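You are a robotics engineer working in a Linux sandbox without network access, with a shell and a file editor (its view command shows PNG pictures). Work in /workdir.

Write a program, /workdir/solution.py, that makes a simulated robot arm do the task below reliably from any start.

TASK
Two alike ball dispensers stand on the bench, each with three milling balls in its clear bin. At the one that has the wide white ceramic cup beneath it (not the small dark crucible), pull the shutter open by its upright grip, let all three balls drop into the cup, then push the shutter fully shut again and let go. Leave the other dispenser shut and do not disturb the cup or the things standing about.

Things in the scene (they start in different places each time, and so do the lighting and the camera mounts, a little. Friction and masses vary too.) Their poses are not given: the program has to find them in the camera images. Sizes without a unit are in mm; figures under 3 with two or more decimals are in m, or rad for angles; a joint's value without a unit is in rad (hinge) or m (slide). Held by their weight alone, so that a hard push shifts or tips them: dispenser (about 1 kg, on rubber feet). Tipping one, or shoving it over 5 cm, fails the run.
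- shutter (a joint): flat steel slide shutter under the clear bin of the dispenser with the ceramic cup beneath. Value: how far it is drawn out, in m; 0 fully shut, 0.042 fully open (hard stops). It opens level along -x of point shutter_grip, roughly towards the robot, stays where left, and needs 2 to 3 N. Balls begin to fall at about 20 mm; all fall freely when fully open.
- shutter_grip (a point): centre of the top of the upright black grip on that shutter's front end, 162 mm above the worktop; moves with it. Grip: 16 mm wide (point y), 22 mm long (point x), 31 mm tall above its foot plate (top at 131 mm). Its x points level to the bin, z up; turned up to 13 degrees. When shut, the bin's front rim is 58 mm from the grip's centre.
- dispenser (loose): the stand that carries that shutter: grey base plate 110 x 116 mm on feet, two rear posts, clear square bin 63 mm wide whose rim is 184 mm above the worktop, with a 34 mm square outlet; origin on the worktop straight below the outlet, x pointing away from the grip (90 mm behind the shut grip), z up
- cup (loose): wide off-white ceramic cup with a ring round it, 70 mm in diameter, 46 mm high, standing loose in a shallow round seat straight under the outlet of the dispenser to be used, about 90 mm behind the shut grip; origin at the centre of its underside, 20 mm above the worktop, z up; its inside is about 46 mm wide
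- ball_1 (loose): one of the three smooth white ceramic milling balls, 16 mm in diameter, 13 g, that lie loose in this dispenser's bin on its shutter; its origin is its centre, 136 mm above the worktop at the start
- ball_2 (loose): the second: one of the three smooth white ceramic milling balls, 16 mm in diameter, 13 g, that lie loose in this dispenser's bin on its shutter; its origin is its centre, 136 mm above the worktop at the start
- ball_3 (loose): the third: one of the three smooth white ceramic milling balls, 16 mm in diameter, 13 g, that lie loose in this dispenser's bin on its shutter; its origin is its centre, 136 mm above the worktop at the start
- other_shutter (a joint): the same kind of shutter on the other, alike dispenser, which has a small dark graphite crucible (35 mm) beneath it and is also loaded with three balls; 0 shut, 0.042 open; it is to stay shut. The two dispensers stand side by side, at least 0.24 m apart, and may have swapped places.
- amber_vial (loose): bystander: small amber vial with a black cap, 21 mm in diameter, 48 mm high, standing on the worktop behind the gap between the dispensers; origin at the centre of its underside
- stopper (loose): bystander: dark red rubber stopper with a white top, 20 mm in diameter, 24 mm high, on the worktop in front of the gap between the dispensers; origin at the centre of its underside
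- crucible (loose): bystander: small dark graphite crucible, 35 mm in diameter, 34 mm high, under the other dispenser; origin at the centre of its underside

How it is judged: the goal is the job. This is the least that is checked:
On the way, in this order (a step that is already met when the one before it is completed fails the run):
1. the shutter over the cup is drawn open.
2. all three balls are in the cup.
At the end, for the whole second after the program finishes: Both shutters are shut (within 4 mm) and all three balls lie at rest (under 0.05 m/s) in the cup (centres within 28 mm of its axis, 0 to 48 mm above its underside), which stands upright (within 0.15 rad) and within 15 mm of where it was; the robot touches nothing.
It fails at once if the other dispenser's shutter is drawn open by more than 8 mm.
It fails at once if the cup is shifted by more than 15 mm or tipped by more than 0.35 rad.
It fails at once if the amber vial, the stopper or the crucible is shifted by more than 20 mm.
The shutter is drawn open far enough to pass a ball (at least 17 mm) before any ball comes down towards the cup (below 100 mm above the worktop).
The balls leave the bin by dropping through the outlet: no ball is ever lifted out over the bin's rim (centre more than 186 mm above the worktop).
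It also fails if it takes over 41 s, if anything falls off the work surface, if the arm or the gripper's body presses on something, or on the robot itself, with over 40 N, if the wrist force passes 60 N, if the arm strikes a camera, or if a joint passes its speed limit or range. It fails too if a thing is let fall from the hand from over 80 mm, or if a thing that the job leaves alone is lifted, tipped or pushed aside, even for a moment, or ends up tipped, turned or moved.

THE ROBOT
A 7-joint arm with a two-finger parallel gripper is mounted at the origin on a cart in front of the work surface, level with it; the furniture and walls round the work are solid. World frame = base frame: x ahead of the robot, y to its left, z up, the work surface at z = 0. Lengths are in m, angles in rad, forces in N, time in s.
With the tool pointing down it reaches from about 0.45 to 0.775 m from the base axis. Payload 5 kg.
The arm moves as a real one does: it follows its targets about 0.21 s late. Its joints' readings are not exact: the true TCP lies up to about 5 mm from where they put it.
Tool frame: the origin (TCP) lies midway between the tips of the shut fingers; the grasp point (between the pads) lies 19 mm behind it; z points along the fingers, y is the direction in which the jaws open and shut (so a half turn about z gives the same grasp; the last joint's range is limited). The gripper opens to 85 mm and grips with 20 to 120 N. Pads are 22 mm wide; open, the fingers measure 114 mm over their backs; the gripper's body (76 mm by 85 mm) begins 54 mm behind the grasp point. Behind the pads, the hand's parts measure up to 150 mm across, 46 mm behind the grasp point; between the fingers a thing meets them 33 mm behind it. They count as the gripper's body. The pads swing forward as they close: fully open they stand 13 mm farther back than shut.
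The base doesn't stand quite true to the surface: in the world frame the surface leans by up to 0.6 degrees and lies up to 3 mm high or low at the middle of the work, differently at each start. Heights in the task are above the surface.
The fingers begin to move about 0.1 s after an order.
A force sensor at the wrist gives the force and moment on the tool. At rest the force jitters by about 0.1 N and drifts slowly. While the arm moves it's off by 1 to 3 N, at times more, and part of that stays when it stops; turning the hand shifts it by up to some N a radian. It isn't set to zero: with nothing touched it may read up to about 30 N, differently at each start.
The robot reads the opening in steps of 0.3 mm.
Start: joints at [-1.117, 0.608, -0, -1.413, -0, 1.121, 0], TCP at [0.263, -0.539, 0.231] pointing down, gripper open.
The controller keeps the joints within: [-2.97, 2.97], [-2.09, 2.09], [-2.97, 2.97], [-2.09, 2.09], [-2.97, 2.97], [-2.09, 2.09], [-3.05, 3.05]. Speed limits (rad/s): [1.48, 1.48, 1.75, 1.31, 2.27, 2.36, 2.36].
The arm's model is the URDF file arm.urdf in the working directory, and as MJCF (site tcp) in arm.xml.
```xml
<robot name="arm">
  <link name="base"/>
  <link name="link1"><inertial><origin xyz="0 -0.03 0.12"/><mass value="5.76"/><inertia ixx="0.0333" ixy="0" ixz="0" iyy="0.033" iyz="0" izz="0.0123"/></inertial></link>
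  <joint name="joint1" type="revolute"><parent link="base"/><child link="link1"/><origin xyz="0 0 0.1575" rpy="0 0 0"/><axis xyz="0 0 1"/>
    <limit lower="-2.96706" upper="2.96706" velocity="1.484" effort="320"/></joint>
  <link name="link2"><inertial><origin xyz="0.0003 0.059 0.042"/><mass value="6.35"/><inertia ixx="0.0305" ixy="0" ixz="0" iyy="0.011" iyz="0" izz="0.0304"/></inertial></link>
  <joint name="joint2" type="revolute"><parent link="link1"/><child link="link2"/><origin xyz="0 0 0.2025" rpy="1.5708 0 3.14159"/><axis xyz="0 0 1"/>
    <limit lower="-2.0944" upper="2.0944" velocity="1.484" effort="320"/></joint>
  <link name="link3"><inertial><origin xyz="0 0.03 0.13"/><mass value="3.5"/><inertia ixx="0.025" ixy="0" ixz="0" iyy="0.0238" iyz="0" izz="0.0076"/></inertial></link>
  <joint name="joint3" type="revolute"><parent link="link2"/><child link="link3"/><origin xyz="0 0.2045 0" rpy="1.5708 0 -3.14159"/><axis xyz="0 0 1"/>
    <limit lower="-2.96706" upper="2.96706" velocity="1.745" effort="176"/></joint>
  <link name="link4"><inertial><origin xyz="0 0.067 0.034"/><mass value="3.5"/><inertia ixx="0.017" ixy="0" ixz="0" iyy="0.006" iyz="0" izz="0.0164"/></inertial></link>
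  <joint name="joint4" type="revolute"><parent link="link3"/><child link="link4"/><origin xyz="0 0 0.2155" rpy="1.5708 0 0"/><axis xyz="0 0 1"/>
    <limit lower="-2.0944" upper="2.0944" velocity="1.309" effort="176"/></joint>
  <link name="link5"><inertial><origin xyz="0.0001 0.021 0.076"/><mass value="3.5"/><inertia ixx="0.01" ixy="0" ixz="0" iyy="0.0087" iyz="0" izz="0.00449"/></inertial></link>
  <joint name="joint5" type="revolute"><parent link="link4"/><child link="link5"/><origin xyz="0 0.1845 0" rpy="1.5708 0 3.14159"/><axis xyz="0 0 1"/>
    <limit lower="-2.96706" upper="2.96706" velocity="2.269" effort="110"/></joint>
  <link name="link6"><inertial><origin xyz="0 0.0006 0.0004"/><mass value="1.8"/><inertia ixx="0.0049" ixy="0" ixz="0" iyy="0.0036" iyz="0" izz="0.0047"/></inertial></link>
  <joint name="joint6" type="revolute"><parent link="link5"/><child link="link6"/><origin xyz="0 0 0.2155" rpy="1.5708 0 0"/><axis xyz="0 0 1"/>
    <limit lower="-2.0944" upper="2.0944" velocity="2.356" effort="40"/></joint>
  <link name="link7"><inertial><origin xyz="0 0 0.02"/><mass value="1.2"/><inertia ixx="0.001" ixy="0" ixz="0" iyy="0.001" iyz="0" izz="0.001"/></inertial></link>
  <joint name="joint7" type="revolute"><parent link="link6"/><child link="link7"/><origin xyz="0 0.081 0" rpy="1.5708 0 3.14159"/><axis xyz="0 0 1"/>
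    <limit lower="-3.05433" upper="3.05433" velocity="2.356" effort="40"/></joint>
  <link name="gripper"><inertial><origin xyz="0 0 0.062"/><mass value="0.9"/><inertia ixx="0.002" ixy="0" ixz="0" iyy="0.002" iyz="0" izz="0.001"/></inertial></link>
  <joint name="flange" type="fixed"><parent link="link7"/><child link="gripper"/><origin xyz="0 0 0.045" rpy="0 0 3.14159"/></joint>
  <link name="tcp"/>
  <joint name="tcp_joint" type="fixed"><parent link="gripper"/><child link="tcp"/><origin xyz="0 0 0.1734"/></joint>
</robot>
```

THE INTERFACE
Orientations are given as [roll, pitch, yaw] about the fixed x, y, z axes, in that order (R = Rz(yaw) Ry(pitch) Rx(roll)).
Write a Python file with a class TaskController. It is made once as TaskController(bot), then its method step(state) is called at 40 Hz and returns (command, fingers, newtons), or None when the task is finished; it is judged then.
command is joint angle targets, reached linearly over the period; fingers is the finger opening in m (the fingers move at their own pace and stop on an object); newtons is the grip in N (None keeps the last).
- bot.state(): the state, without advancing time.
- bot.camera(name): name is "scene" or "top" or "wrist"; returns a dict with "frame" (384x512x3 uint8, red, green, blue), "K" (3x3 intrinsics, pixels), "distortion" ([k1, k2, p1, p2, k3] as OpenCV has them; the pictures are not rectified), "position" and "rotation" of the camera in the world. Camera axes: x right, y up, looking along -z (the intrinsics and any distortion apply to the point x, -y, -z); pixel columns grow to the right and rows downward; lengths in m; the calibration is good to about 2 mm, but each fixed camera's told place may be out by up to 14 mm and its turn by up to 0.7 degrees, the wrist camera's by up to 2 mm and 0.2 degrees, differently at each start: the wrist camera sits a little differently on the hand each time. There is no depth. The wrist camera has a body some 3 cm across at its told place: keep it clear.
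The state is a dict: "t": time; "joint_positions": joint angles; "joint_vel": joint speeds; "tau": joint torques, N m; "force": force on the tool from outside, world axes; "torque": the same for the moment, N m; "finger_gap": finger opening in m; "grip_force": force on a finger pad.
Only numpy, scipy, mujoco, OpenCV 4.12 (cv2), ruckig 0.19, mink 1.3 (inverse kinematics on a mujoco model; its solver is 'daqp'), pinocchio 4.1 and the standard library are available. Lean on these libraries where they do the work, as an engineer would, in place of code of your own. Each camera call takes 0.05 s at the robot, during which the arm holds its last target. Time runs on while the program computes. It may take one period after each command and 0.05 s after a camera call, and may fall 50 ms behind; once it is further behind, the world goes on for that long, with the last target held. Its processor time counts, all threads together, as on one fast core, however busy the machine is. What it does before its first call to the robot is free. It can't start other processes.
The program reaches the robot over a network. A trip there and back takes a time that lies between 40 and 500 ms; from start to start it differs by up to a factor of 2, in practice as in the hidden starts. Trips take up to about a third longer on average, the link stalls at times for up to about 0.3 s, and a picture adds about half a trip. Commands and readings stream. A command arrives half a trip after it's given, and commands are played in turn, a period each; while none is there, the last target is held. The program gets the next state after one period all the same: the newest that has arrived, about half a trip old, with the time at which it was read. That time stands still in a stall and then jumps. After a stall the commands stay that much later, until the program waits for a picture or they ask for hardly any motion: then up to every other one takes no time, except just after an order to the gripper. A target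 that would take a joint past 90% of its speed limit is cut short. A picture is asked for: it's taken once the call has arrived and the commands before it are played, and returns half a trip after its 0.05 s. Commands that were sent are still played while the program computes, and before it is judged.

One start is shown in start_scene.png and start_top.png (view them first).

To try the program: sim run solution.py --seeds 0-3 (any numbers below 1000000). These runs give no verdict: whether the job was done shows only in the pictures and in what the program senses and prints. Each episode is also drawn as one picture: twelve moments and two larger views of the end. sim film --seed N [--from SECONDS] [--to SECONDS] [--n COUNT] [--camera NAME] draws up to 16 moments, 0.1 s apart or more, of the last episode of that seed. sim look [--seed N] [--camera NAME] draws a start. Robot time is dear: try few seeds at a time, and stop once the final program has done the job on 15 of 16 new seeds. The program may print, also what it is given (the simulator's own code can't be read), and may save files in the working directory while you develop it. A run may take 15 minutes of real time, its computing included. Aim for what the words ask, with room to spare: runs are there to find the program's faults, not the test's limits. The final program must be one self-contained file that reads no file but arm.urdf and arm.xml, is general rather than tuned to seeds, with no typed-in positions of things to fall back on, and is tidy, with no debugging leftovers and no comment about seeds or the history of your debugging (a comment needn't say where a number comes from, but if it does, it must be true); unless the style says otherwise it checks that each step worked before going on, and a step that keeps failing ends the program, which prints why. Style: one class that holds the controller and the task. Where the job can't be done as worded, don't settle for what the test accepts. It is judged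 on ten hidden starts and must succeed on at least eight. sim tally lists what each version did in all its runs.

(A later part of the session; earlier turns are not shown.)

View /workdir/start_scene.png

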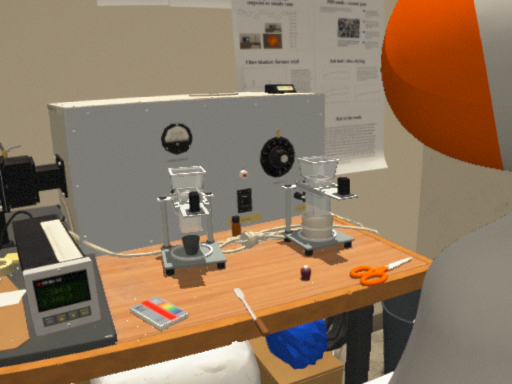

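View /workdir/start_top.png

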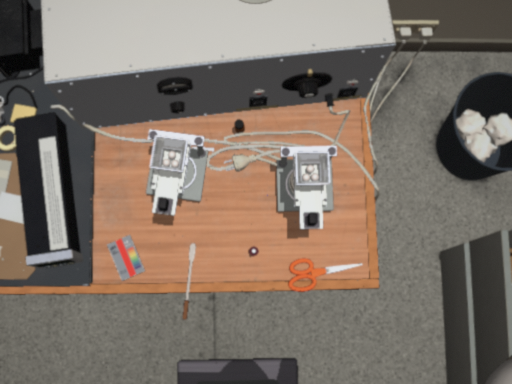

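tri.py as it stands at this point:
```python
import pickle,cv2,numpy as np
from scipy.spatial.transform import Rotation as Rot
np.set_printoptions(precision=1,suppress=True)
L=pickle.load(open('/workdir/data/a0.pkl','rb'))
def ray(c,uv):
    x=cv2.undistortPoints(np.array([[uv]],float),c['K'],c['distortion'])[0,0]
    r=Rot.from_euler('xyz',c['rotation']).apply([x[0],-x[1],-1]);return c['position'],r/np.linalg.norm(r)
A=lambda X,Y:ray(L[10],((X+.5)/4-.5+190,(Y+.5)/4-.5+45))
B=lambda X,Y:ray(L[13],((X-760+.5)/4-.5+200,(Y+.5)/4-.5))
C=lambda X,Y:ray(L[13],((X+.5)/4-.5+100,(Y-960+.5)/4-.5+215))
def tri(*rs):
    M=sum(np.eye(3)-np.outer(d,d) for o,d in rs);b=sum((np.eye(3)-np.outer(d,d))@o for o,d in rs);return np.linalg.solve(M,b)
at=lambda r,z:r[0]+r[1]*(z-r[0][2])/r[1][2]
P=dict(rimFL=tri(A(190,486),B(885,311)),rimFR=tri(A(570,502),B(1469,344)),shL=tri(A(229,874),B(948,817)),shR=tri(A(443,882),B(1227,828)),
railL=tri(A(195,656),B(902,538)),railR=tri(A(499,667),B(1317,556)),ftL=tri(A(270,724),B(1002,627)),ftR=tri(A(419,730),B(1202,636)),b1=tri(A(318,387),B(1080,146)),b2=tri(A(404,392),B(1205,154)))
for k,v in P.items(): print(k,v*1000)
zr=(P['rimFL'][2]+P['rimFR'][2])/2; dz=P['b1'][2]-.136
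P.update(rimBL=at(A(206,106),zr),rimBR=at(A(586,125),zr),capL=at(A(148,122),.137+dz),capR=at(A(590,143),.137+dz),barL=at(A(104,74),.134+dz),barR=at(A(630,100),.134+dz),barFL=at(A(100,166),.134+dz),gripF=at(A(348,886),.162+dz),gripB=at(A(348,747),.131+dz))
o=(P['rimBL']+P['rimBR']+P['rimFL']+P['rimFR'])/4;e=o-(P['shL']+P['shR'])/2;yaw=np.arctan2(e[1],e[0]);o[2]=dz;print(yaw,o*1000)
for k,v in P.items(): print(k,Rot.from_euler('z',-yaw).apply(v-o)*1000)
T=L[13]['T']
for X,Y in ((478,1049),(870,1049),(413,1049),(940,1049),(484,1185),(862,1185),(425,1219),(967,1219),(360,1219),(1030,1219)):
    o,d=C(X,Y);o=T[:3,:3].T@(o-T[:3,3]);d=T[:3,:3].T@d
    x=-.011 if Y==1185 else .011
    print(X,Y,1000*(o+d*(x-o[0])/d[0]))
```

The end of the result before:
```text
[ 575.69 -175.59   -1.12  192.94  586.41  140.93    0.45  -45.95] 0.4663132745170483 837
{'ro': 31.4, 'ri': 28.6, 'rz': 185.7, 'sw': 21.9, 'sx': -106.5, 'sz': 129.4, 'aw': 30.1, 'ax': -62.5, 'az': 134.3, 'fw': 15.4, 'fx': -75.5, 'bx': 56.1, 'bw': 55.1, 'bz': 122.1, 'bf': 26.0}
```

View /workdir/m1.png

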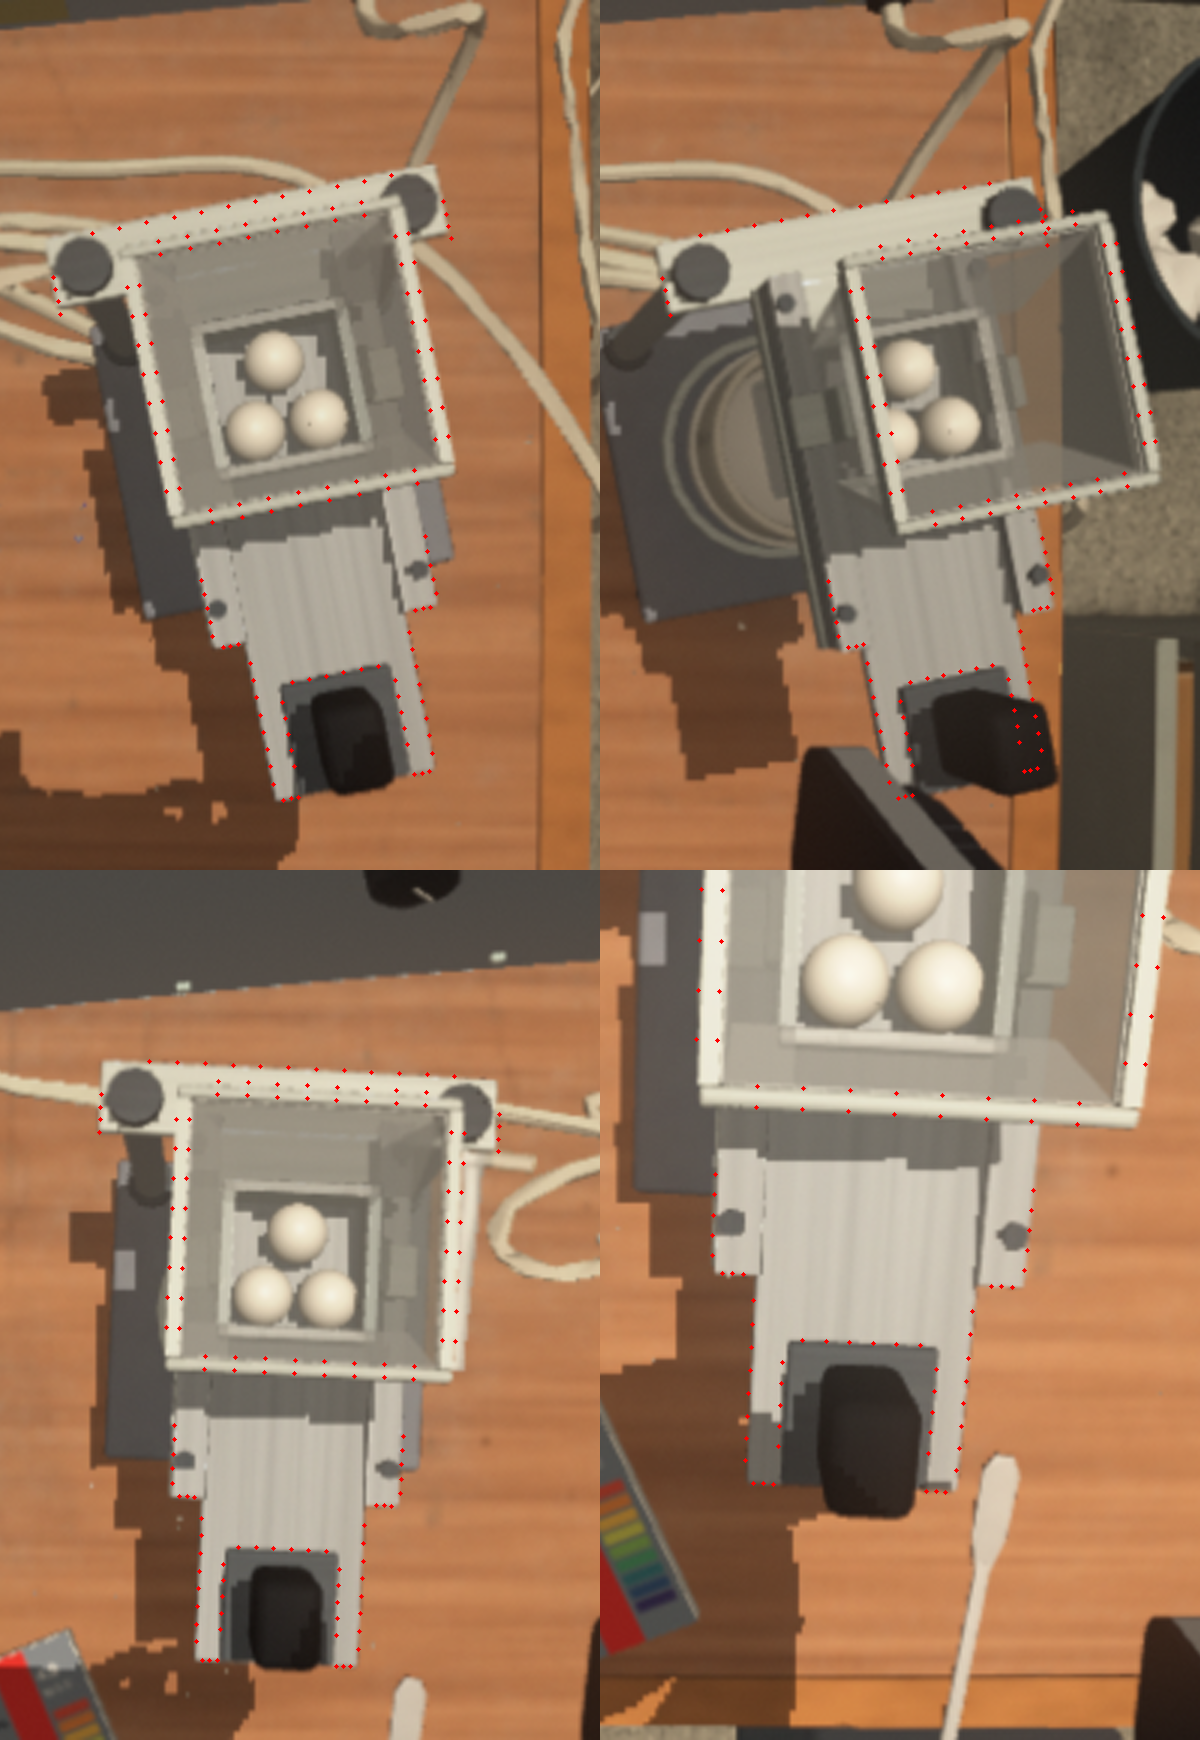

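```bash
cd /workdir; cat > solution.py <<'E'
"""Empty the ball dispenser that stands over the ceramic cup, then shut it again.

An edge model of the dispenser is matched to the top camera's picture to find both dispensers
roughly, and to the wrist camera's pictures to place them exactly. The hand takes the grip from
above, draws the shutter out and back along its own axis, and then looks at the result.

Lengths are in m unless marked mm. A dispenser's pose is [x, y, z, yaw, shutter draw].
"""
import cv2
import mink
import mujoco
import numpy as np
from ruckig import InputParameter, Ruckig, Synchronization, Trajectory
from scipy.optimize import least_squares
from scipy.spatial.transform import Rotation

PERIOD = 0.025
TIME_LIMIT = 41.0
TIME_PER_TRY = 17.0
TRIES = 3

# The dispenser, in its own frame.
GRIP_X = -0.090
GRIP_WIDTH = 0.016
STROKE = 0.042
BALL_RADIUS = 0.008
BALL_HEIGHT = 0.136
OUTLET_HALF = 0.017
YAWS = np.radians(np.arange(-16, 17, 2))
# Straight edges seen from above, in mm, brighter on their left and mirrored about y = 0:
# (from x, y), (to x, y), height, number of samples, whether it moves with the shutter.
EDGES = [
    ((31.4, 0), (31.4, 26), 184, 4, False),          # bin rim, outside
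    ((26, 31.4), (-26, 31.4), 184, 8, False),
    ((-31.4, 26), (-31.4, 0), 184, 4, False),
    ((28.6, 26), (28.6, 0), 184, 4, False),          # bin rim, inside
    ((-26, 28.6), (26, 28.6), 184, 8, False),
    ((-28.6, 0), (-28.6, 26), 184, 4, False),
    ((56, 0), (56, 52), 121, 6, False),              # rear crossbar
    ((54, 55), (38, 55), 121, 4, False),
    ((-42, 30), (-61, 30), 133, 5, False),           # guide rail
    ((-62.5, 29), (-62.5, 23), 133, 3, False),
    ((-66, 21.9), (-104, 21.9), 128, 10, True),      # shutter plate
    ((-106.5, 21), (-106.5, 16), 128, 3, True),
    ((-102, 15.3), (-78, 15.3), 130, 6, True),       # the grip's foot plate
    ((-75.5, 14), (-75.5, 0), 130, 4, True),
]

# The hand.
WORKSPACE = ((0.45, 0.78), (-0.40, 0.40))  # x and y ranges searched for dispensers
LOOK_PITCH = 0.28       # tool pitch at which the wrist camera looks straight down
SURVEY_HEIGHT = 0.275   # TCP heights above the worktop
INSPECT_HEIGHT = 0.235
HOVER_HEIGHT = 0.190
GRASP_HEIGHT = 0.140
OPENING = 0.040
PAD_HALF_WIDTH = 0.011
GRIP_FORCE = 25.0
SLIDE_SPEED = 0.022
FORCE_LIMIT = 12.0
SHUT_TOLERANCE = 0.002


class StepFailed(Exception):
    """A step of the task did not work; the message says why."""


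class TaskController:
    def __init__(self, bot):
        self.bot = bot
        model = mujoco.MjModel.from_xml_path("arm.xml")
        self.arm = mink.Configuration(model)
        self.arm_limits = [mink.ConfigurationLimit(model)]
        self.tcp_task = mink.FrameTask("tcp", "site", position_cost=1.0, orientation_cost=1.0)
        self.points, self.normals, self.slides = self.sample_edges()
        self.state = bot.state()
        self.command = np.array(self.state["joint_positions"])
        self.fingers = OPENING
        self.script = self.run()

    def step(self, state):
        self.state = state
        try:
            next(self.script)
        except StopIteration:
            return None
        return self.command, self.fingers, GRIP_FORCE

    # ------------------------------------------------------------------ the task

    def run(self):
        """The whole job, as a generator that yields once per control period."""
        try:
            pose = yield from self.choose_dispenser()
            pose, balls, view = yield from self.inspect(pose)
            for _ in range(TRIES):
                try:
                    yield from self.grasp(pose, view)
                    yield from self.work_shutter(pose[3], pose[4], drop_balls=balls > 0)
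                except StepFailed as error:
                    print(f"This try failed: {error}")
                yield from self.let_go(pose)
                pose, balls, view = yield from self.inspect(pose)
                outcome = f"{balls} balls in the bin, shutter {1000 * pose[4]:.1f} mm out"
                if balls == 0 and pose[4] < SHUT_TOLERANCE:
                    print(f"Done: {outcome}")
                    return
                if self.state["t"] > TIME_LIMIT - TIME_PER_TRY:
                    break
            raise StepFailed(f"no tries or time left, with {outcome}")
        except StepFailed as error:
            print(f"Stopped: {error}")

    def choose_dispenser(self):
        """Find both dispensers, look under them from between the two, return the cup's one."""
        rough = self.retry(lambda: self.find_both(self.picture("top")))
        middle = (rough[0][:3] + rough[1][:3]) / 2
        yield from self.move_joints(middle + [-0.05, 0, SURVEY_HEIGHT], 0.0, LOOK_PITCH)
        return self.retry(lambda: self.find_cup(self.picture("wrist"), rough))

    def inspect(self, pose):
        """Look straight down on the dispenser; return its pose, its ball count and the view."""
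        yield from self.move_joints(self.to_world(pose, [-0.06, 0, INSPECT_HEIGHT]), pose[3], LOOK_PITCH)

        def look():
            view = self.picture("wrist")
            found = self.fit([view], self.search_near(view, pose, 0.015))
            return found, self.count_balls(view, found), view

        return self.retry(look)

    def grasp(self, pose, earlier_view):
        """Hover over the grip, measure once more from close by, go down and close on it."""
        yield from self.move_joints(self.to_world(pose, [GRIP_X - pose[4], 0, HOVER_HEIGHT]), pose[3])

        def look():
            view = self.picture("wrist")
            return self.fit([earlier_view, view], pose), self.jaw_offset(view)

        pose[:], offset = self.retry(look)
        # The tool's y axis is opposite to the dispenser's, so adding the offset cancels it.
        grip = [GRIP_X - pose[4], offset]
        yield from self.move_line(self.to_world(pose, grip + [GRASP_HEIGHT]), pose[3], 0.06)
        yield from self.set_fingers(0.0)
        self.check_held()

    def work_shutter(self, yaw, draw, drop_balls):
        """Draw the held shutter open and wait for the balls, if asked; then push it shut."""
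        axis = np.array([np.cos(yaw), np.sin(yaw), 0.0])
        shut = self.tcp_pose(self.command)[0] + draw * axis
        if drop_balls:
            yield from self.move_line(shut - (STROKE - 0.001) * axis, yaw, SLIDE_SPEED)
            self.check_held()
            yield from self.wait(1.2)
        yield from self.move_line(shut + 0.0003 * axis, yaw, SLIDE_SPEED)
        self.check_held()

    def let_go(self, pose):
        """Open the fingers and rise straight up, clear of the grip."""
        yield from self.set_fingers(OPENING)
        above = self.tcp_pose(self.command)[0]
        above[2] = pose[2] + HOVER_HEIGHT + 0.01
        yield from self.move_line(above, pose[3], 0.12, guarded=False)

    def check_held(self):
        gap = self.state["finger_gap"]
        if abs(gap - GRIP_WIDTH) > 0.004:
            raise StepFailed(f"the grip is not between the pads (gap {1000 * gap:.1f} mm)")

    @staticmethod
    def retry(measure):
        """Repeat a measurement until it works, TRIES times at most."""
        for _ in range(TRIES - 1):
            try:
                return measure()
            except StepFailed as error:
                print(f"Looking again: {error}")
        return measure()

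    # ------------------------------------------------------------------ motion

    def tcp_pose(self, joints):
        self.arm.update(joints)
        pose = self.arm.get_transform_frame_to_world("tcp", "site")
        return pose.translation().copy(), pose.rotation().as_matrix()

    def solve_ik(self, seed, position, yaw, pitch=0.0):
        """Joints for a downward tool whose x axis heads along yaw, tipped forward by pitch."""
        rotation = mink.SO3.from_rpy_radians(np.pi, -pitch, yaw)
        self.tcp_task.set_target(mink.SE3.from_rotation_and_translation(rotation, position))
        self.arm.update(seed)
        for _ in range(50):
            if np.linalg.norm(self.tcp_task.compute_error(self.arm)) < 1e-5:
                return self.arm.q
            change = mink.solve_ik(self.arm, [self.tcp_task], 1.0, "daqp", 1e-3, limits=self.arm_limits)
            self.arm.integrate_inplace(change, 1.0)
        raise StepFailed(f"the arm cannot reach {np.round(position, 3)}")

    @staticmethod
    def profile(start, goal, speed, acceleration):
        """Samples, a period apart, of a jerk-limited straight move from rest to rest."""
        size = len(start)
        request = InputParameter(size)
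        request.current_position, request.target_position = list(start), list(goal)
        request.max_velocity = [speed] * size
        request.max_acceleration = [acceleration] * size
        request.max_jerk = [5 * acceleration] * size
        request.synchronization = Synchronization.Phase
        path = Trajectory(size)
        Ruckig(size).calculate(request, path)
        times = np.append(np.arange(PERIOD, path.duration, PERIOD), path.duration)
        return [np.array(path.at_time(t)[0]) for t in times]

    def move_joints(self, position, yaw, pitch=0.0):
        seed = self.command.copy()
        seed[[0, 2, 4]] = np.arctan2(position[1], position[0]), 0.0, 0.0
        goal = self.solve_ik(seed, position, yaw, pitch)
        for self.command in self.profile(self.command, goal, 0.9, 2.5):
            yield
        yield from self.settle()

    def move_line(self, goal, yaw, speed, guarded=True):
        """Move the upright tool in a straight line; if guarded, stop when it meets resistance."""
        start = self.tcp_pose(self.command)[0]
        rest_force = np.array(self.state["force"]) if guarded else None
        for position in self.profile(start, goal, speed, 4 * speed):
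            self.command = self.solve_ik(self.command, position, yaw)
            yield
            self.check_force(rest_force)
        yield from self.settle(rest_force)

    def check_force(self, rest_force):
        if rest_force is None:
            return
        load = np.linalg.norm(self.state["force"] - rest_force)
        if load > FORCE_LIMIT:
            self.command = np.array(self.state["joint_positions"])
            raise StepFailed(f"the hand met a force of {load:.0f} N")

    def settle(self, rest_force=None):
        """Hold the target until the arm has caught up with it."""
        deadline = self.state["t"] + 2.0
        while np.abs(self.state["joint_positions"] - self.command).max() > 4e-4:
            if self.state["t"] > deadline:
                raise StepFailed("the arm did not arrive at its target")
            yield
            self.check_force(rest_force)

    def wait(self, seconds):
        until = self.state["t"] + seconds
        while self.state["t"] < until:
            yield

    def set_fingers(self, opening):
        """Order an opening and wait until the fingers are there or squeeze something."""
        closing = opening < self.fingers
        self.fingers = opening
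        deadline = self.state["t"] + 2.5
        while abs(self.state["finger_gap"] - opening) > 0.002:
            if closing and self.state["grip_force"] > GRIP_FORCE / 2:
                break
            if self.state["t"] > deadline:
                raise StepFailed("the fingers did not follow their order")
            yield
        yield from self.wait(0.2)

    # ------------------------------------------------------------------ geometry

    @staticmethod
    def sample_edges():
        """Points on the model's edges, their normals (to the bright side) and which ones slide."""
        rows = []
        for start, end, height, count, slides in EDGES:
            start, along = np.array(start), np.subtract(end, start)
            normal = np.array([-along[1], along[0]]) / np.linalg.norm(along)
            for share in (np.arange(count) + 0.5) / count:
                x, y = start + share * along
                for side in (1, -1):
                    rows.append([x, side * y, height, normal[0], side * normal[1], 0, slides])
        rows = np.array(rows, float)
        return rows[:, :3] / 1000, rows[:, 3:6], rows[:, 6]

    @staticmethod
    def to_world(pose, points):
        return Rotation.from_euler("z", pose[3]).apply(points) + pose[:3]

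    def edge_points(self, pose, shift=0.0):
        return self.to_world(pose, self.points - np.outer(self.slides, [pose[4], 0, 0]) + shift)

    def picture(self, name):
        view = dict(self.bot.camera(name))
        view["axes"] = Rotation.from_euler("xyz", view["rotation"]).as_matrix()
        # Steel and white parts stand out best from the orange worktop in the blue channel.
        view["blue"] = cv2.GaussianBlur(view["frame"][..., 2].astype(np.float32), (0, 0), 0.7)
        return view

    @staticmethod
    def project(view, points):
        """Pixels of world points, for an array of any shape (..., 3)."""
        local = (points - view["position"]) @ view["axes"]
        x, y = -local[..., 0] / local[..., 2], local[..., 1] / local[..., 2]
        k1, k2, p1, p2, k3 = view["distortion"]
        r2 = x * x + y * y
        radial = 1 + r2 * (k1 + r2 * (k2 + r2 * k3))
        u = x * radial + 2 * p1 * x * y + p2 * (r2 + 2 * x * x)
        v = y * radial + 2 * p2 * x * y + p1 * (r2 + 2 * y * y)
        return np.stack([u, v], axis=-1) * np.diag(view["K"])[:2] + view["K"][:2, 2]

    @staticmethod
    def sample(image, pixels):
        """Values of a float image at a 2-D array of pixels; NaN outside the picture."""
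        return cv2.remap(image, pixels.astype(np.float32), None, cv2.INTER_LINEAR,
                         borderMode=cv2.BORDER_CONSTANT, borderValue=(np.nan,) * 3)

    @staticmethod
    def grid(xs, ys, z):
        return np.stack(np.broadcast_arrays(xs[:, None], ys[None, :], z), axis=-1)

    # ------------------------------------------------------------------ vision

    def search(self, view, x_range, y_range, z, draw, cell):
        """Score the edge model over a grid of places; return the best score and pose at each."""
        margin = int(0.16 / cell)
        xs, ys = (low + cell * np.arange(-margin, int((high - low) / cell) + margin + 1)
                  for low, high in (x_range, y_range))
        rows, columns = len(xs) - 2 * margin, len(ys) - 2 * margin
        slopes = {}
        for height in np.unique(self.points[:, 2]):
            plan = self.sample(view["blue"], self.project(view, self.grid(xs, ys, z + height)))
            slope = np.nan_to_num(np.gradient(plan))
            slopes[height] = slope / (np.hypot(*slope) + 10)
        scores = np.zeros((len(YAWS), rows, columns), np.float32)
        for score, yaw in zip(scores, YAWS):
            pose = np.array([0, 0, 0, yaw, draw])
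            cells = np.round(self.edge_points(pose)[:, :2] / cell).astype(int) + margin
            normals = self.to_world(pose, self.normals).astype(np.float32)
            for (i, j), normal, height in zip(cells, normals, self.points[:, 2]):
                window = slopes[height][:, i:i + rows, j:j + columns]
                score += normal[0] * window[0] + normal[1] * window[1]
        places = self.grid(xs[margin:-margin], ys[margin:-margin], z)
        poses = np.dstack([places, YAWS[scores.argmax(axis=0)], np.full((rows, columns), draw)])
        return scores.max(axis=0).ravel() / len(self.points), poses.reshape(-1, 5)

    def search_near(self, view, pose, reach):
        x_range, y_range = pose[:2, None] + [-reach, reach]
        scores, poses = self.search(view, x_range, y_range, pose[2], pose[4], 0.001)
        return poses[scores.argmax()]

    def find_both(self, view):
        scores, poses = self.search(view, *WORKSPACE, z=0.0, draw=0.0, cell=0.002)
        first = scores.argmax()
        apart = np.linalg.norm(poses[:, :2] - poses[first, :2], axis=1) > 0.2
        second = np.where(apart, scores, -np.inf).argmax()
        if scores[second] < 0.15:
            raise StepFailed("the top camera does not show two dispensers")
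        return poses[first], poses[second]

    def find_cup(self, view, rough_poses):
        """Of the two dispensers, the pose of the one with a pale vessel under its outlet."""
        poses = [self.search_near(view, pose, 0.04) for pose in rough_poses]
        return poses[0]

    def find_edges(self, image, pixels, directions, reach):
        """The steepest rise in brightness near each pixel along its direction, and if it is clear."""
        steps = np.arange(-reach - 0.5, reach + 0.6, 0.25)
        values = self.sample(image, pixels[:, None] + steps[:, None] * directions[:, None])
        rise = np.nan_to_num(values[:, 4:] - values[:, :-4])
        best = rise.argmax(axis=1)
        clear = (rise.max(axis=1) > 6) & (best > 0) & (best < rise.shape[1] - 1)
        return pixels + steps[best + 2, None] * directions, clear

    def fit(self, views, pose):
        """Refine a pose until the model's edges lie on those in the views."""
        for reach in (6, 4, 3, 2):
            matches = []
            for view in views:
                pixels = self.project(view, self.edge_points(pose))
                along = self.project(view, self.edge_points(pose, np.cross(self.normals, [0, 0, 1e-3]))) - pixels
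                across = np.c_[along[:, 1], -along[:, 0]] / np.linalg.norm(along, axis=1, keepdims=True)
                matches.append((view, across, *self.find_edges(view["blue"], pixels, across, reach)))

            def misfit(trial):
                points = self.edge_points(trial)
                return np.concatenate([((self.project(view, points) - found) * across).sum(axis=1)[clear]
                                       for view, across, found, clear in matches])

            if min(clear.sum() for *_, clear in matches) < 30:
                raise StepFailed("too little of the dispenser is to be seen")
            result = least_squares(misfit, pose, loss="cauchy", f_scale=0.5, x_scale=[1, 1, 1, 10, 1])
            pose = result.x
        share = (np.abs(result.fun) < 1.0).sum() / (len(views) * len(self.points))
        if share < 0.4:
            raise StepFailed(f"only {share:.0%} of the dispenser's edges match the picture")
        return pose

    def jaw_offset(self, view):
        """How far along tool y the wrist camera sees the jaws' middle from where it should be.

        Each pad's grey side meets its black gripping face in an edge; the two are symmetric.
        """
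        origin, axes = self.tcp_pose(self.state["joint_positions"])
        depths = np.linspace(-0.030, -0.014, 12)
        spread = self.state["finger_gap"] / 2 + 0.001
        places = []
        for side in (1, -1):
            local = np.c_[np.full(12, PAD_HALF_WIDTH), np.full(12, side * spread), depths]
            pixels = self.project(view, origin + local @ axes.T)
            per_mm = self.project(view, origin + (local + [0, side * 0.001, 0]) @ axes.T) - pixels
            scale = np.linalg.norm(per_mm, axis=1)
            outward = per_mm / scale[:, None]
            found, clear = self.find_edges(view["blue"], pixels, outward, 12)
            if clear.sum() < 6:
                raise StepFailed("the finger pads are not to be made out")
            places.append(side * np.median((((found - pixels) * outward).sum(axis=1) / scale)[clear]) / 1000)
        return np.mean(places)

    def count_balls(self, view, pose):
        """Count the dome-shaded discs over the outlet, in a plan view at the balls' height."""
        cell = 0.0005
        span = np.arange(-OUTLET_HALF - 0.004, OUTLET_HALF + 0.004, cell)
        points = self.to_world(pose, self.grid(span, span, BALL_HEIGHT).reshape(-1, 3))
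        plan = self.sample(view["blue"], self.project(view, points).reshape(len(span), -1, 2))
        size = int(0.85 * BALL_RADIUS / cell)
        radius = np.hypot(*np.mgrid[-size:size + 1, -size:size + 1]) * cell / BALL_RADIUS
        dome = np.sqrt(np.clip(1 - radius ** 2, 0, 1)).astype(np.float32)
        match = cv2.matchTemplate(plan, dome, cv2.TM_CCOEFF_NORMED, mask=(radius < 0.85).astype(np.float32))
        match = np.nan_to_num(match, posinf=0.0)
        peaks = match == cv2.dilate(match, np.ones((2 * size + 1,) * 2))
        self.peaks = np.sort(match[peaks])[::-1]
        return int((match[peaks] > 0.75).sum())
E
cat > survey_tail.py <<'E'

import pickle, os
Base=TaskController
class TaskController(Base):
    def run(s):
        log=[s.picture('top'),s.picture('scene')]
        try:
            rough=s.find_both(log[0]); print(np.round(rough,3),s.state['t'])
            middle = (rough[0][:3] + rough[1][:3]) / 2
            yield from s.move_joints(middle + [-0.05, 0, SURVEY_HEIGHT], 0.0, LOOK_PITCH)
            log.append(s.picture('wrist')); log[-1]['state']=s.state; log[-1]['rough']=rough
        finally:
            pickle.dump(log,open(f'data/s{len(os.listdir("data")):03d}.pkl','wb'))
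E
cat solution.py survey_tail.py > survey.py
cat > off.py <<'E'
import pickle,cv2,numpy as np,time
from solution import *
np.set_printoptions(precision=4,suppress=True,linewidth=150)
class Bot:
    def state(s): return dict(joint_positions=np.zeros(7))
    def camera(s,n): return s.c
b=Bot();C=TaskController(b)
def V(c): b.c=c; return C.picture('')
E
python3 - <<'E'
from off import *
L=pickle.load(open('/workdir/data/a0.pkl','rb'))
t=time.time();r=C.find_both(V(L[0]));print(np.array(r),time.time()-t)
r=sorted(r,key=lambda p:p[1])
for k,i in [(0,3),(0,4),(1,4),(0,5),(0,9),(1,10),(1,11),(1,13)]:
    t=time.time();v=V(L[i]);p=C.search_near(v,r[k],.04);t1=time.time()
    try: p2=C.fit([v],p)
    except StepFailed as e: print(e);continue
    print(i,p,p2,round(t1-t,2),round(time.time()-t1,2))
    if i in(3,10,9): print(C.count_balls(v,p2),C.peaks)
for i in (6,13):
    C.state=dict(joint_positions=0,finger_gap=L[i]['gap']);C.tcp_pose=lambda q:(L[i]['T'][:3,3],L[i]['T'][:3,:3]);print(C.jaw_offset(V(L[i])))
# top detection on the look pictures, with approximate calibration
for n in (1,3,5,7,9,11):
    c=dict(L[0]);c['frame']=cv2.imread(f'pics/look_{n}.png')[...,::-1]
    s,p=C.search(V(c),*WORKSPACE,z=0,draw=0,cell=.002);o=[]
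    for k in range(3):
        j=s.argmax();o.append((round(float(s[j]),2),p[j,[0,1,3]]));s[np.linalg.norm(p[:,:2]-p[j,:2],axis=1)<.02]=-1
    print(o)
E
```

```text
[[ 0.564  -0.162   0.      0.1745  0.    ]
 [ 0.578   0.154   0.     -0.0349  0.    ]] 0.2305459976196289
3 [ 0.576  -0.175   0.      0.2094  0.    ] [ 0.5761 -0.1752  0.0022  0.192  -0.0002] 0.08 0.02
3 [0.9771 0.9587 0.9469 0.4404]
4 [ 0.575  -0.176   0.      0.1745  0.    ] [ 0.575  -0.1751  0.0014  0.1917 -0.0005] 0.08 0.01
4 [ 0.588   0.142   0.     -0.0349  0.    ] [ 0.5883  0.1409  0.0023 -0.0467  0.    ] 0.08 0.02
5 [ 0.576  -0.175   0.      0.2094  0.    ] [ 0.5759 -0.1759  0.0018  0.1912 -0.0002] 0.07 0.02
9 [ 0.576  -0.176   0.      0.1745  0.    ] [ 0.576  -0.1755  0.002   0.1904 -0.0002] 0.09 0.02
0 [0. 0. 0. ... 0. 0. 0.]
10 [ 0.586   0.141   0.     -0.0349  0.    ] [ 0.5863  0.1412  0.0007 -0.0452  0.0002] 0.08 0.01
3 [0.9713 0.9527 0.944  0.5395]
11 [ 0.587   0.142   0.     -0.0349  0.    ] [ 0.587   0.141   0.002  -0.0454 -0.0002] 0.07 0.02
13 [ 0.586   0.141   0.     -0.0349  0.    ] [ 0.5864  0.1405  0.0014 -0.0468 -0.0001] 0.08 0.02
-0.001017151967439274
-0.001017143078284744
[(0.47, array([ 0.564 , -0.162 ,  0.1745])), (0.47, array([ 0.578 ,  0.154 , -0.0349])), (0.25, array([ 0.568 , -0.182 , -0.0349]))]
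[(0.47, array([ 0.576 , -0.152 , -0.1745])), (0.42, array([ 0.552 ,  0.108 , -0.1745])), (0.23, array([ 0.582 , -0.126 , -0.2793]))]
[(0.55, array([ 0.542 , -0.174 ,  0.0349])), (0.52, array([ 0.542 ,  0.1   , -0.1745])), (0.28, array([ 0.54  , -0.196 , -0.2094]))]
[(0.56, array([0.558 , 0.15  , 0.1745])), (0.54, array([ 0.518 , -0.136 ,  0.1745])), (0.28, array([ 0.52  , -0.16  , -0.1047]))]
[(0.52, array([ 0.534 , -0.168 , -0.0698])), (0.5, array([ 0.572 ,  0.134 , -0.1745])), (0.26, array([ 0.536 , -0.144 , -0.2094]))]
[(0.53, array([ 0.578 , -0.146 , -0.2443])), (0.5, array([ 0.562 ,  0.136 , -0.2094])), (0.25, array([0.564 , 0.156 , 0.0349]))]
```

```bash
cd /workdir; sim run survey.py --seeds 2-9 | grep -v drawn; python3 - <<'E'
import pickle,cv2,numpy as np,glob
ims=[pickle.load(open(f,'rb'))[2]['frame'][:300,:,::-1] for f in sorted(glob.glob('/workdir/data/s*'))]
ims=[cv2.resize(i,None,fx=1.4,fy=1.4) for i in ims]
cv2.imwrite('/workdir/m1.png',np.vstack([np.hstack(ims[i:i+2]) for i in range(0,8,2)]))
E
```

View /workdir/m1.png

```text
seed 2: ran (4.26 s, 0.17 s of it while the program computed)
  peaks (forces smoothed over 0.04 s; joint_speed as a share of its limit): {'wrist_N': 2.72, 'joint_speed': 0.6}
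  printed:
    [[ 0.584  0.108  0.    -0.175  0.   ]
     [ 0.604 -0.162  0.    -0.175  0.   ]] 0.0
seed 3: ran (4.28 s, 0.19 s of it while the program computed)
  peaks (forces smoothed over 0.04 s; joint_speed as a share of its limit): {'wrist_N': 2.8, 'joint_speed': 0.6}
  printed:
    [[ 0.56   0.092  0.    -0.14   0.   ]
     [ 0.562 -0.19   0.     0.035  0.   ]] 0.0
seed 4: ran (4.28 s, 0.18 s of it while the program computed)
  peaks (forces smoothed over 0.04 s; joint_speed as a share of its limit): {'wrist_N': 3.29, 'joint_speed': 0.6}
  printed:
    [[ 0.604  0.136  0.     0.14   0.   ]
     [ 0.546 -0.15   0.     0.105  0.   ]] 0.0
seed 5: ran (4.48 s, 0.2 s of it while the program computed)
  peaks (forces smoothed over 0.04 s; joint_speed as a share of its limit): {'wrist_N': 2.74, 'joint_speed': 0.6}
  printed:
    [[ 0.554 -0.182  0.    -0.105  0.   ]
     [ 0.602  0.126  0.    -0.209  0.   ]] 0.0
seed 6: ran (4.4 s, 0.16 s of it while the program computed)
  peaks (forces smoothed over 0.04 s; joint_speed as a share of its limit): {'wrist_N': 3.85, 'joint_speed': 0.6}
  printed:
    [[ 0.57   0.126  0.    -0.14   0.   ]
     [ 0.6   -0.164  0.    -0.209  0.   ]] 0.0
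seed 7: ran (4.5 s, 0.19 s of it while the program computed)
  peaks (forces smoothed over 0.04 s; joint_speed as a share of its limit): {'wrist_N': 4.61, 'joint_speed': 0.6}
  printed:
    [[ 0.576 -0.158  0.    -0.14   0.   ]
     [ 0.594  0.134  0.     0.14   0.   ]] 0.0
seed 8: ran (4.45 s, 0.18 s of it while the program computed)
  peaks (forces smoothed over 0.04 s; joint_speed as a share of its limit): {'wrist_N': 2.73, 'joint_speed': 0.61}
  printed:
    [[ 0.578  0.132  0.     0.105  0.   ]
     [ 0.608 -0.188  0.    -0.07   0.   ]] 0.0
seed 9: ran (4.22 s, 0.19 s of it while the program computed)
  peaks (forces smoothed over 0.04 s; joint_speed as a share of its limit): {'wrist_N': 2.79, 'joint_speed': 0.61}
  printed:
    [[ 0.624  0.11   0.     0.175  0.   ]
     [ 0.614 -0.148  0.     0.14   0.   ]] 0.0
8 run
```

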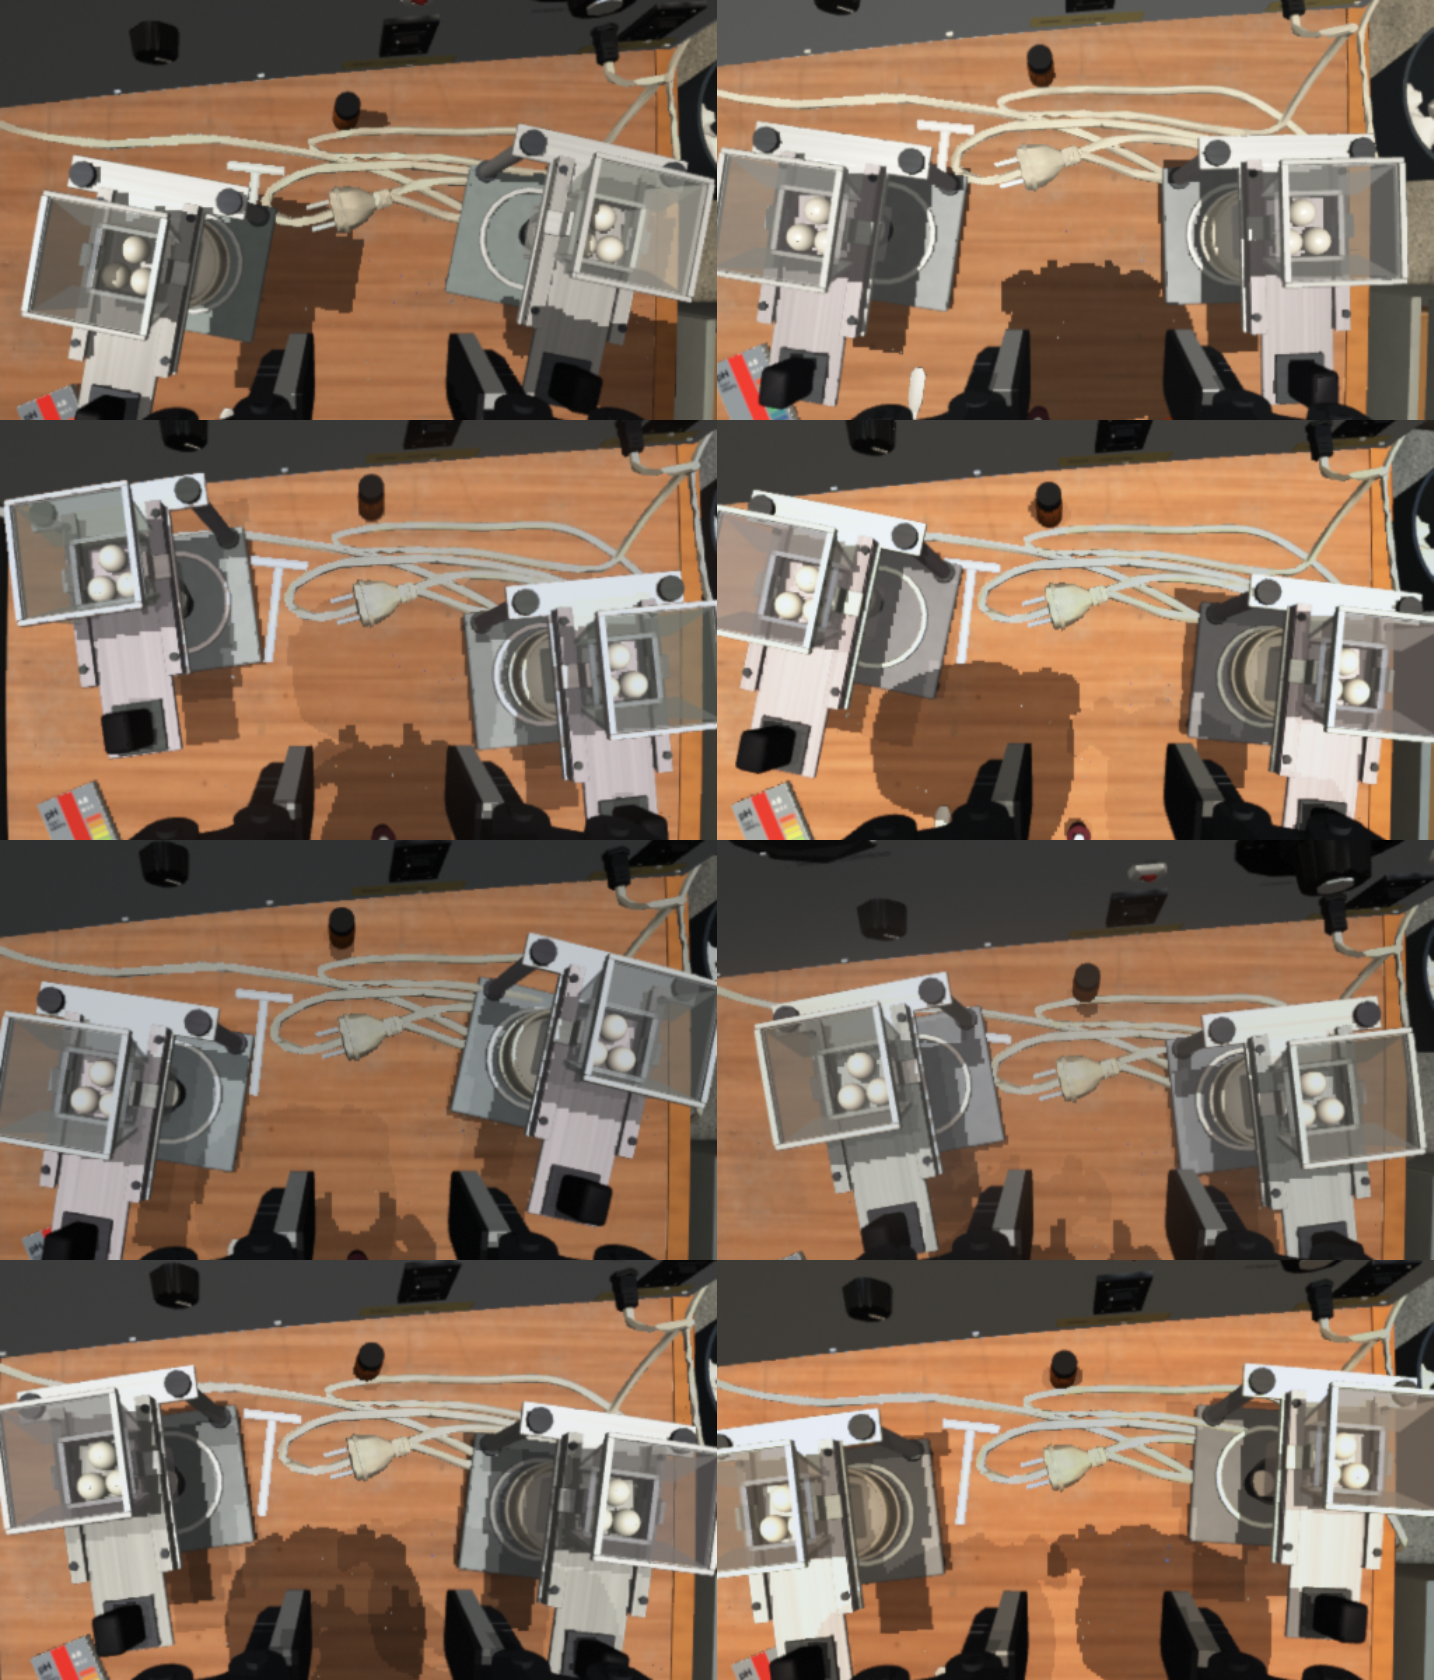

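```bash
cd /workdir; cat > t2.py <<'E'
from off import *
import glob
tiles=[]
for f in sorted(glob.glob('data/s*')):
    top,sc,w=pickle.load(open(f,'rb'))
    P=sorted([C.search_near(w,p,.04) for p in w['rough']],key=lambda p:-p[1])
    out=[]
    for p in P:
        to=w['position'][:2]-p[:2];a=np.arctan2(to[1],to[0])+np.linspace(-.9,.9,15)
        def warm(rs):
            pts=np.stack(np.broadcast_arrays(rs[:,None]*np.cos(a),rs[:,None]*np.sin(a),.02),-1)+p[:3]
            v=C.sample(w['frame'].astype(np.float32),C.project(w,pts));return np.nanmedian(np.log(v[...,0]/v[...,2]))
        out+=[warm(np.linspace(.02,.03,6)),warm(np.linspace(.044,.052,4))]
    g=cv2.cvtColor(sc['frame'],cv2.COLOR_RGB2GRAY).astype(np.float32)
    sh=np.stack(np.mgrid[-14:15,-14:15],-1).reshape(-1,1,2)
    def patch(p,hw,z0,z1):
        r=sc['axes'][:,0];pts=p[:3]+np.linspace(-hw,hw,9)[:,None,None]*r+np.linspace(z0,z1,7)[None,:,None]*[0,0,1.]
        return np.log(C.sample(g,C.project(sc,pts.reshape(-1,3))+sh)).mean(1)
    cup=[patch(p,.028,.022,.055) for p in P];cr=[patch(p,.011,.024,.05) for p in P]
    s=[(cup[0]-cr[1]).max(),(cup[1]-cr[0]).max()]
    print(f,np.round([out[0]-out[1],out[2]-out[3]],2),np.round([out[0],out[2]],2),np.round(s,2),np.exp([c.min() for c in cr]).round())
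    im=cv2.resize(sc['frame'][...,::-1],None,fx=2,fy=2)
    for p in P:
        for u in np.vstack([C.project(sc,p[None,:3]+[0,0,.037])]): cv2.circle(im,tuple((2*u+.5).astype(int)),3,(0,0,255),-1)
    tiles.append(im[280:600,240:800])
while len(tiles)%3: tiles.append(tiles[0]*0)
cv2.imwrite('m1.png',np.vstack([np.hstack(tiles[i:i+3]) for i in range(0,len(tiles),3)]))
E
python3 t2.py
```

View /workdir/m1.png

```text
data/s001.pkl [0.19 0.  ] [ 0.18 -0.01] [1.02 0.23] [97. 53.]
data/s002.pkl [-0.01  0.14] [0.02 0.16] [0.15 0.98] [44. 81.]
data/s003.pkl [-0.    0.14] [-0.01  0.14] [-0.    0.86] [56. 91.]
data/s004.pkl [-0.    0.19] [0.06 0.24] [0.12 1.04] [43. 93.]
data/s005.pkl [-0.01  0.19] [-0.06  0.14] [0.08 0.98] [54. 89.]
data/s006.pkl [0.   0.16] [-0.01  0.17] [0.02 1.04] [ 50. 105.]
data/s007.pkl [-0.01  0.17] [-0.01  0.17] [0.09 0.81] [ 54. 103.]
data/s008.pkl [ 0.17 -0.  ] [0.31 0.14] [0.83 0.09] [82. 61.]
```

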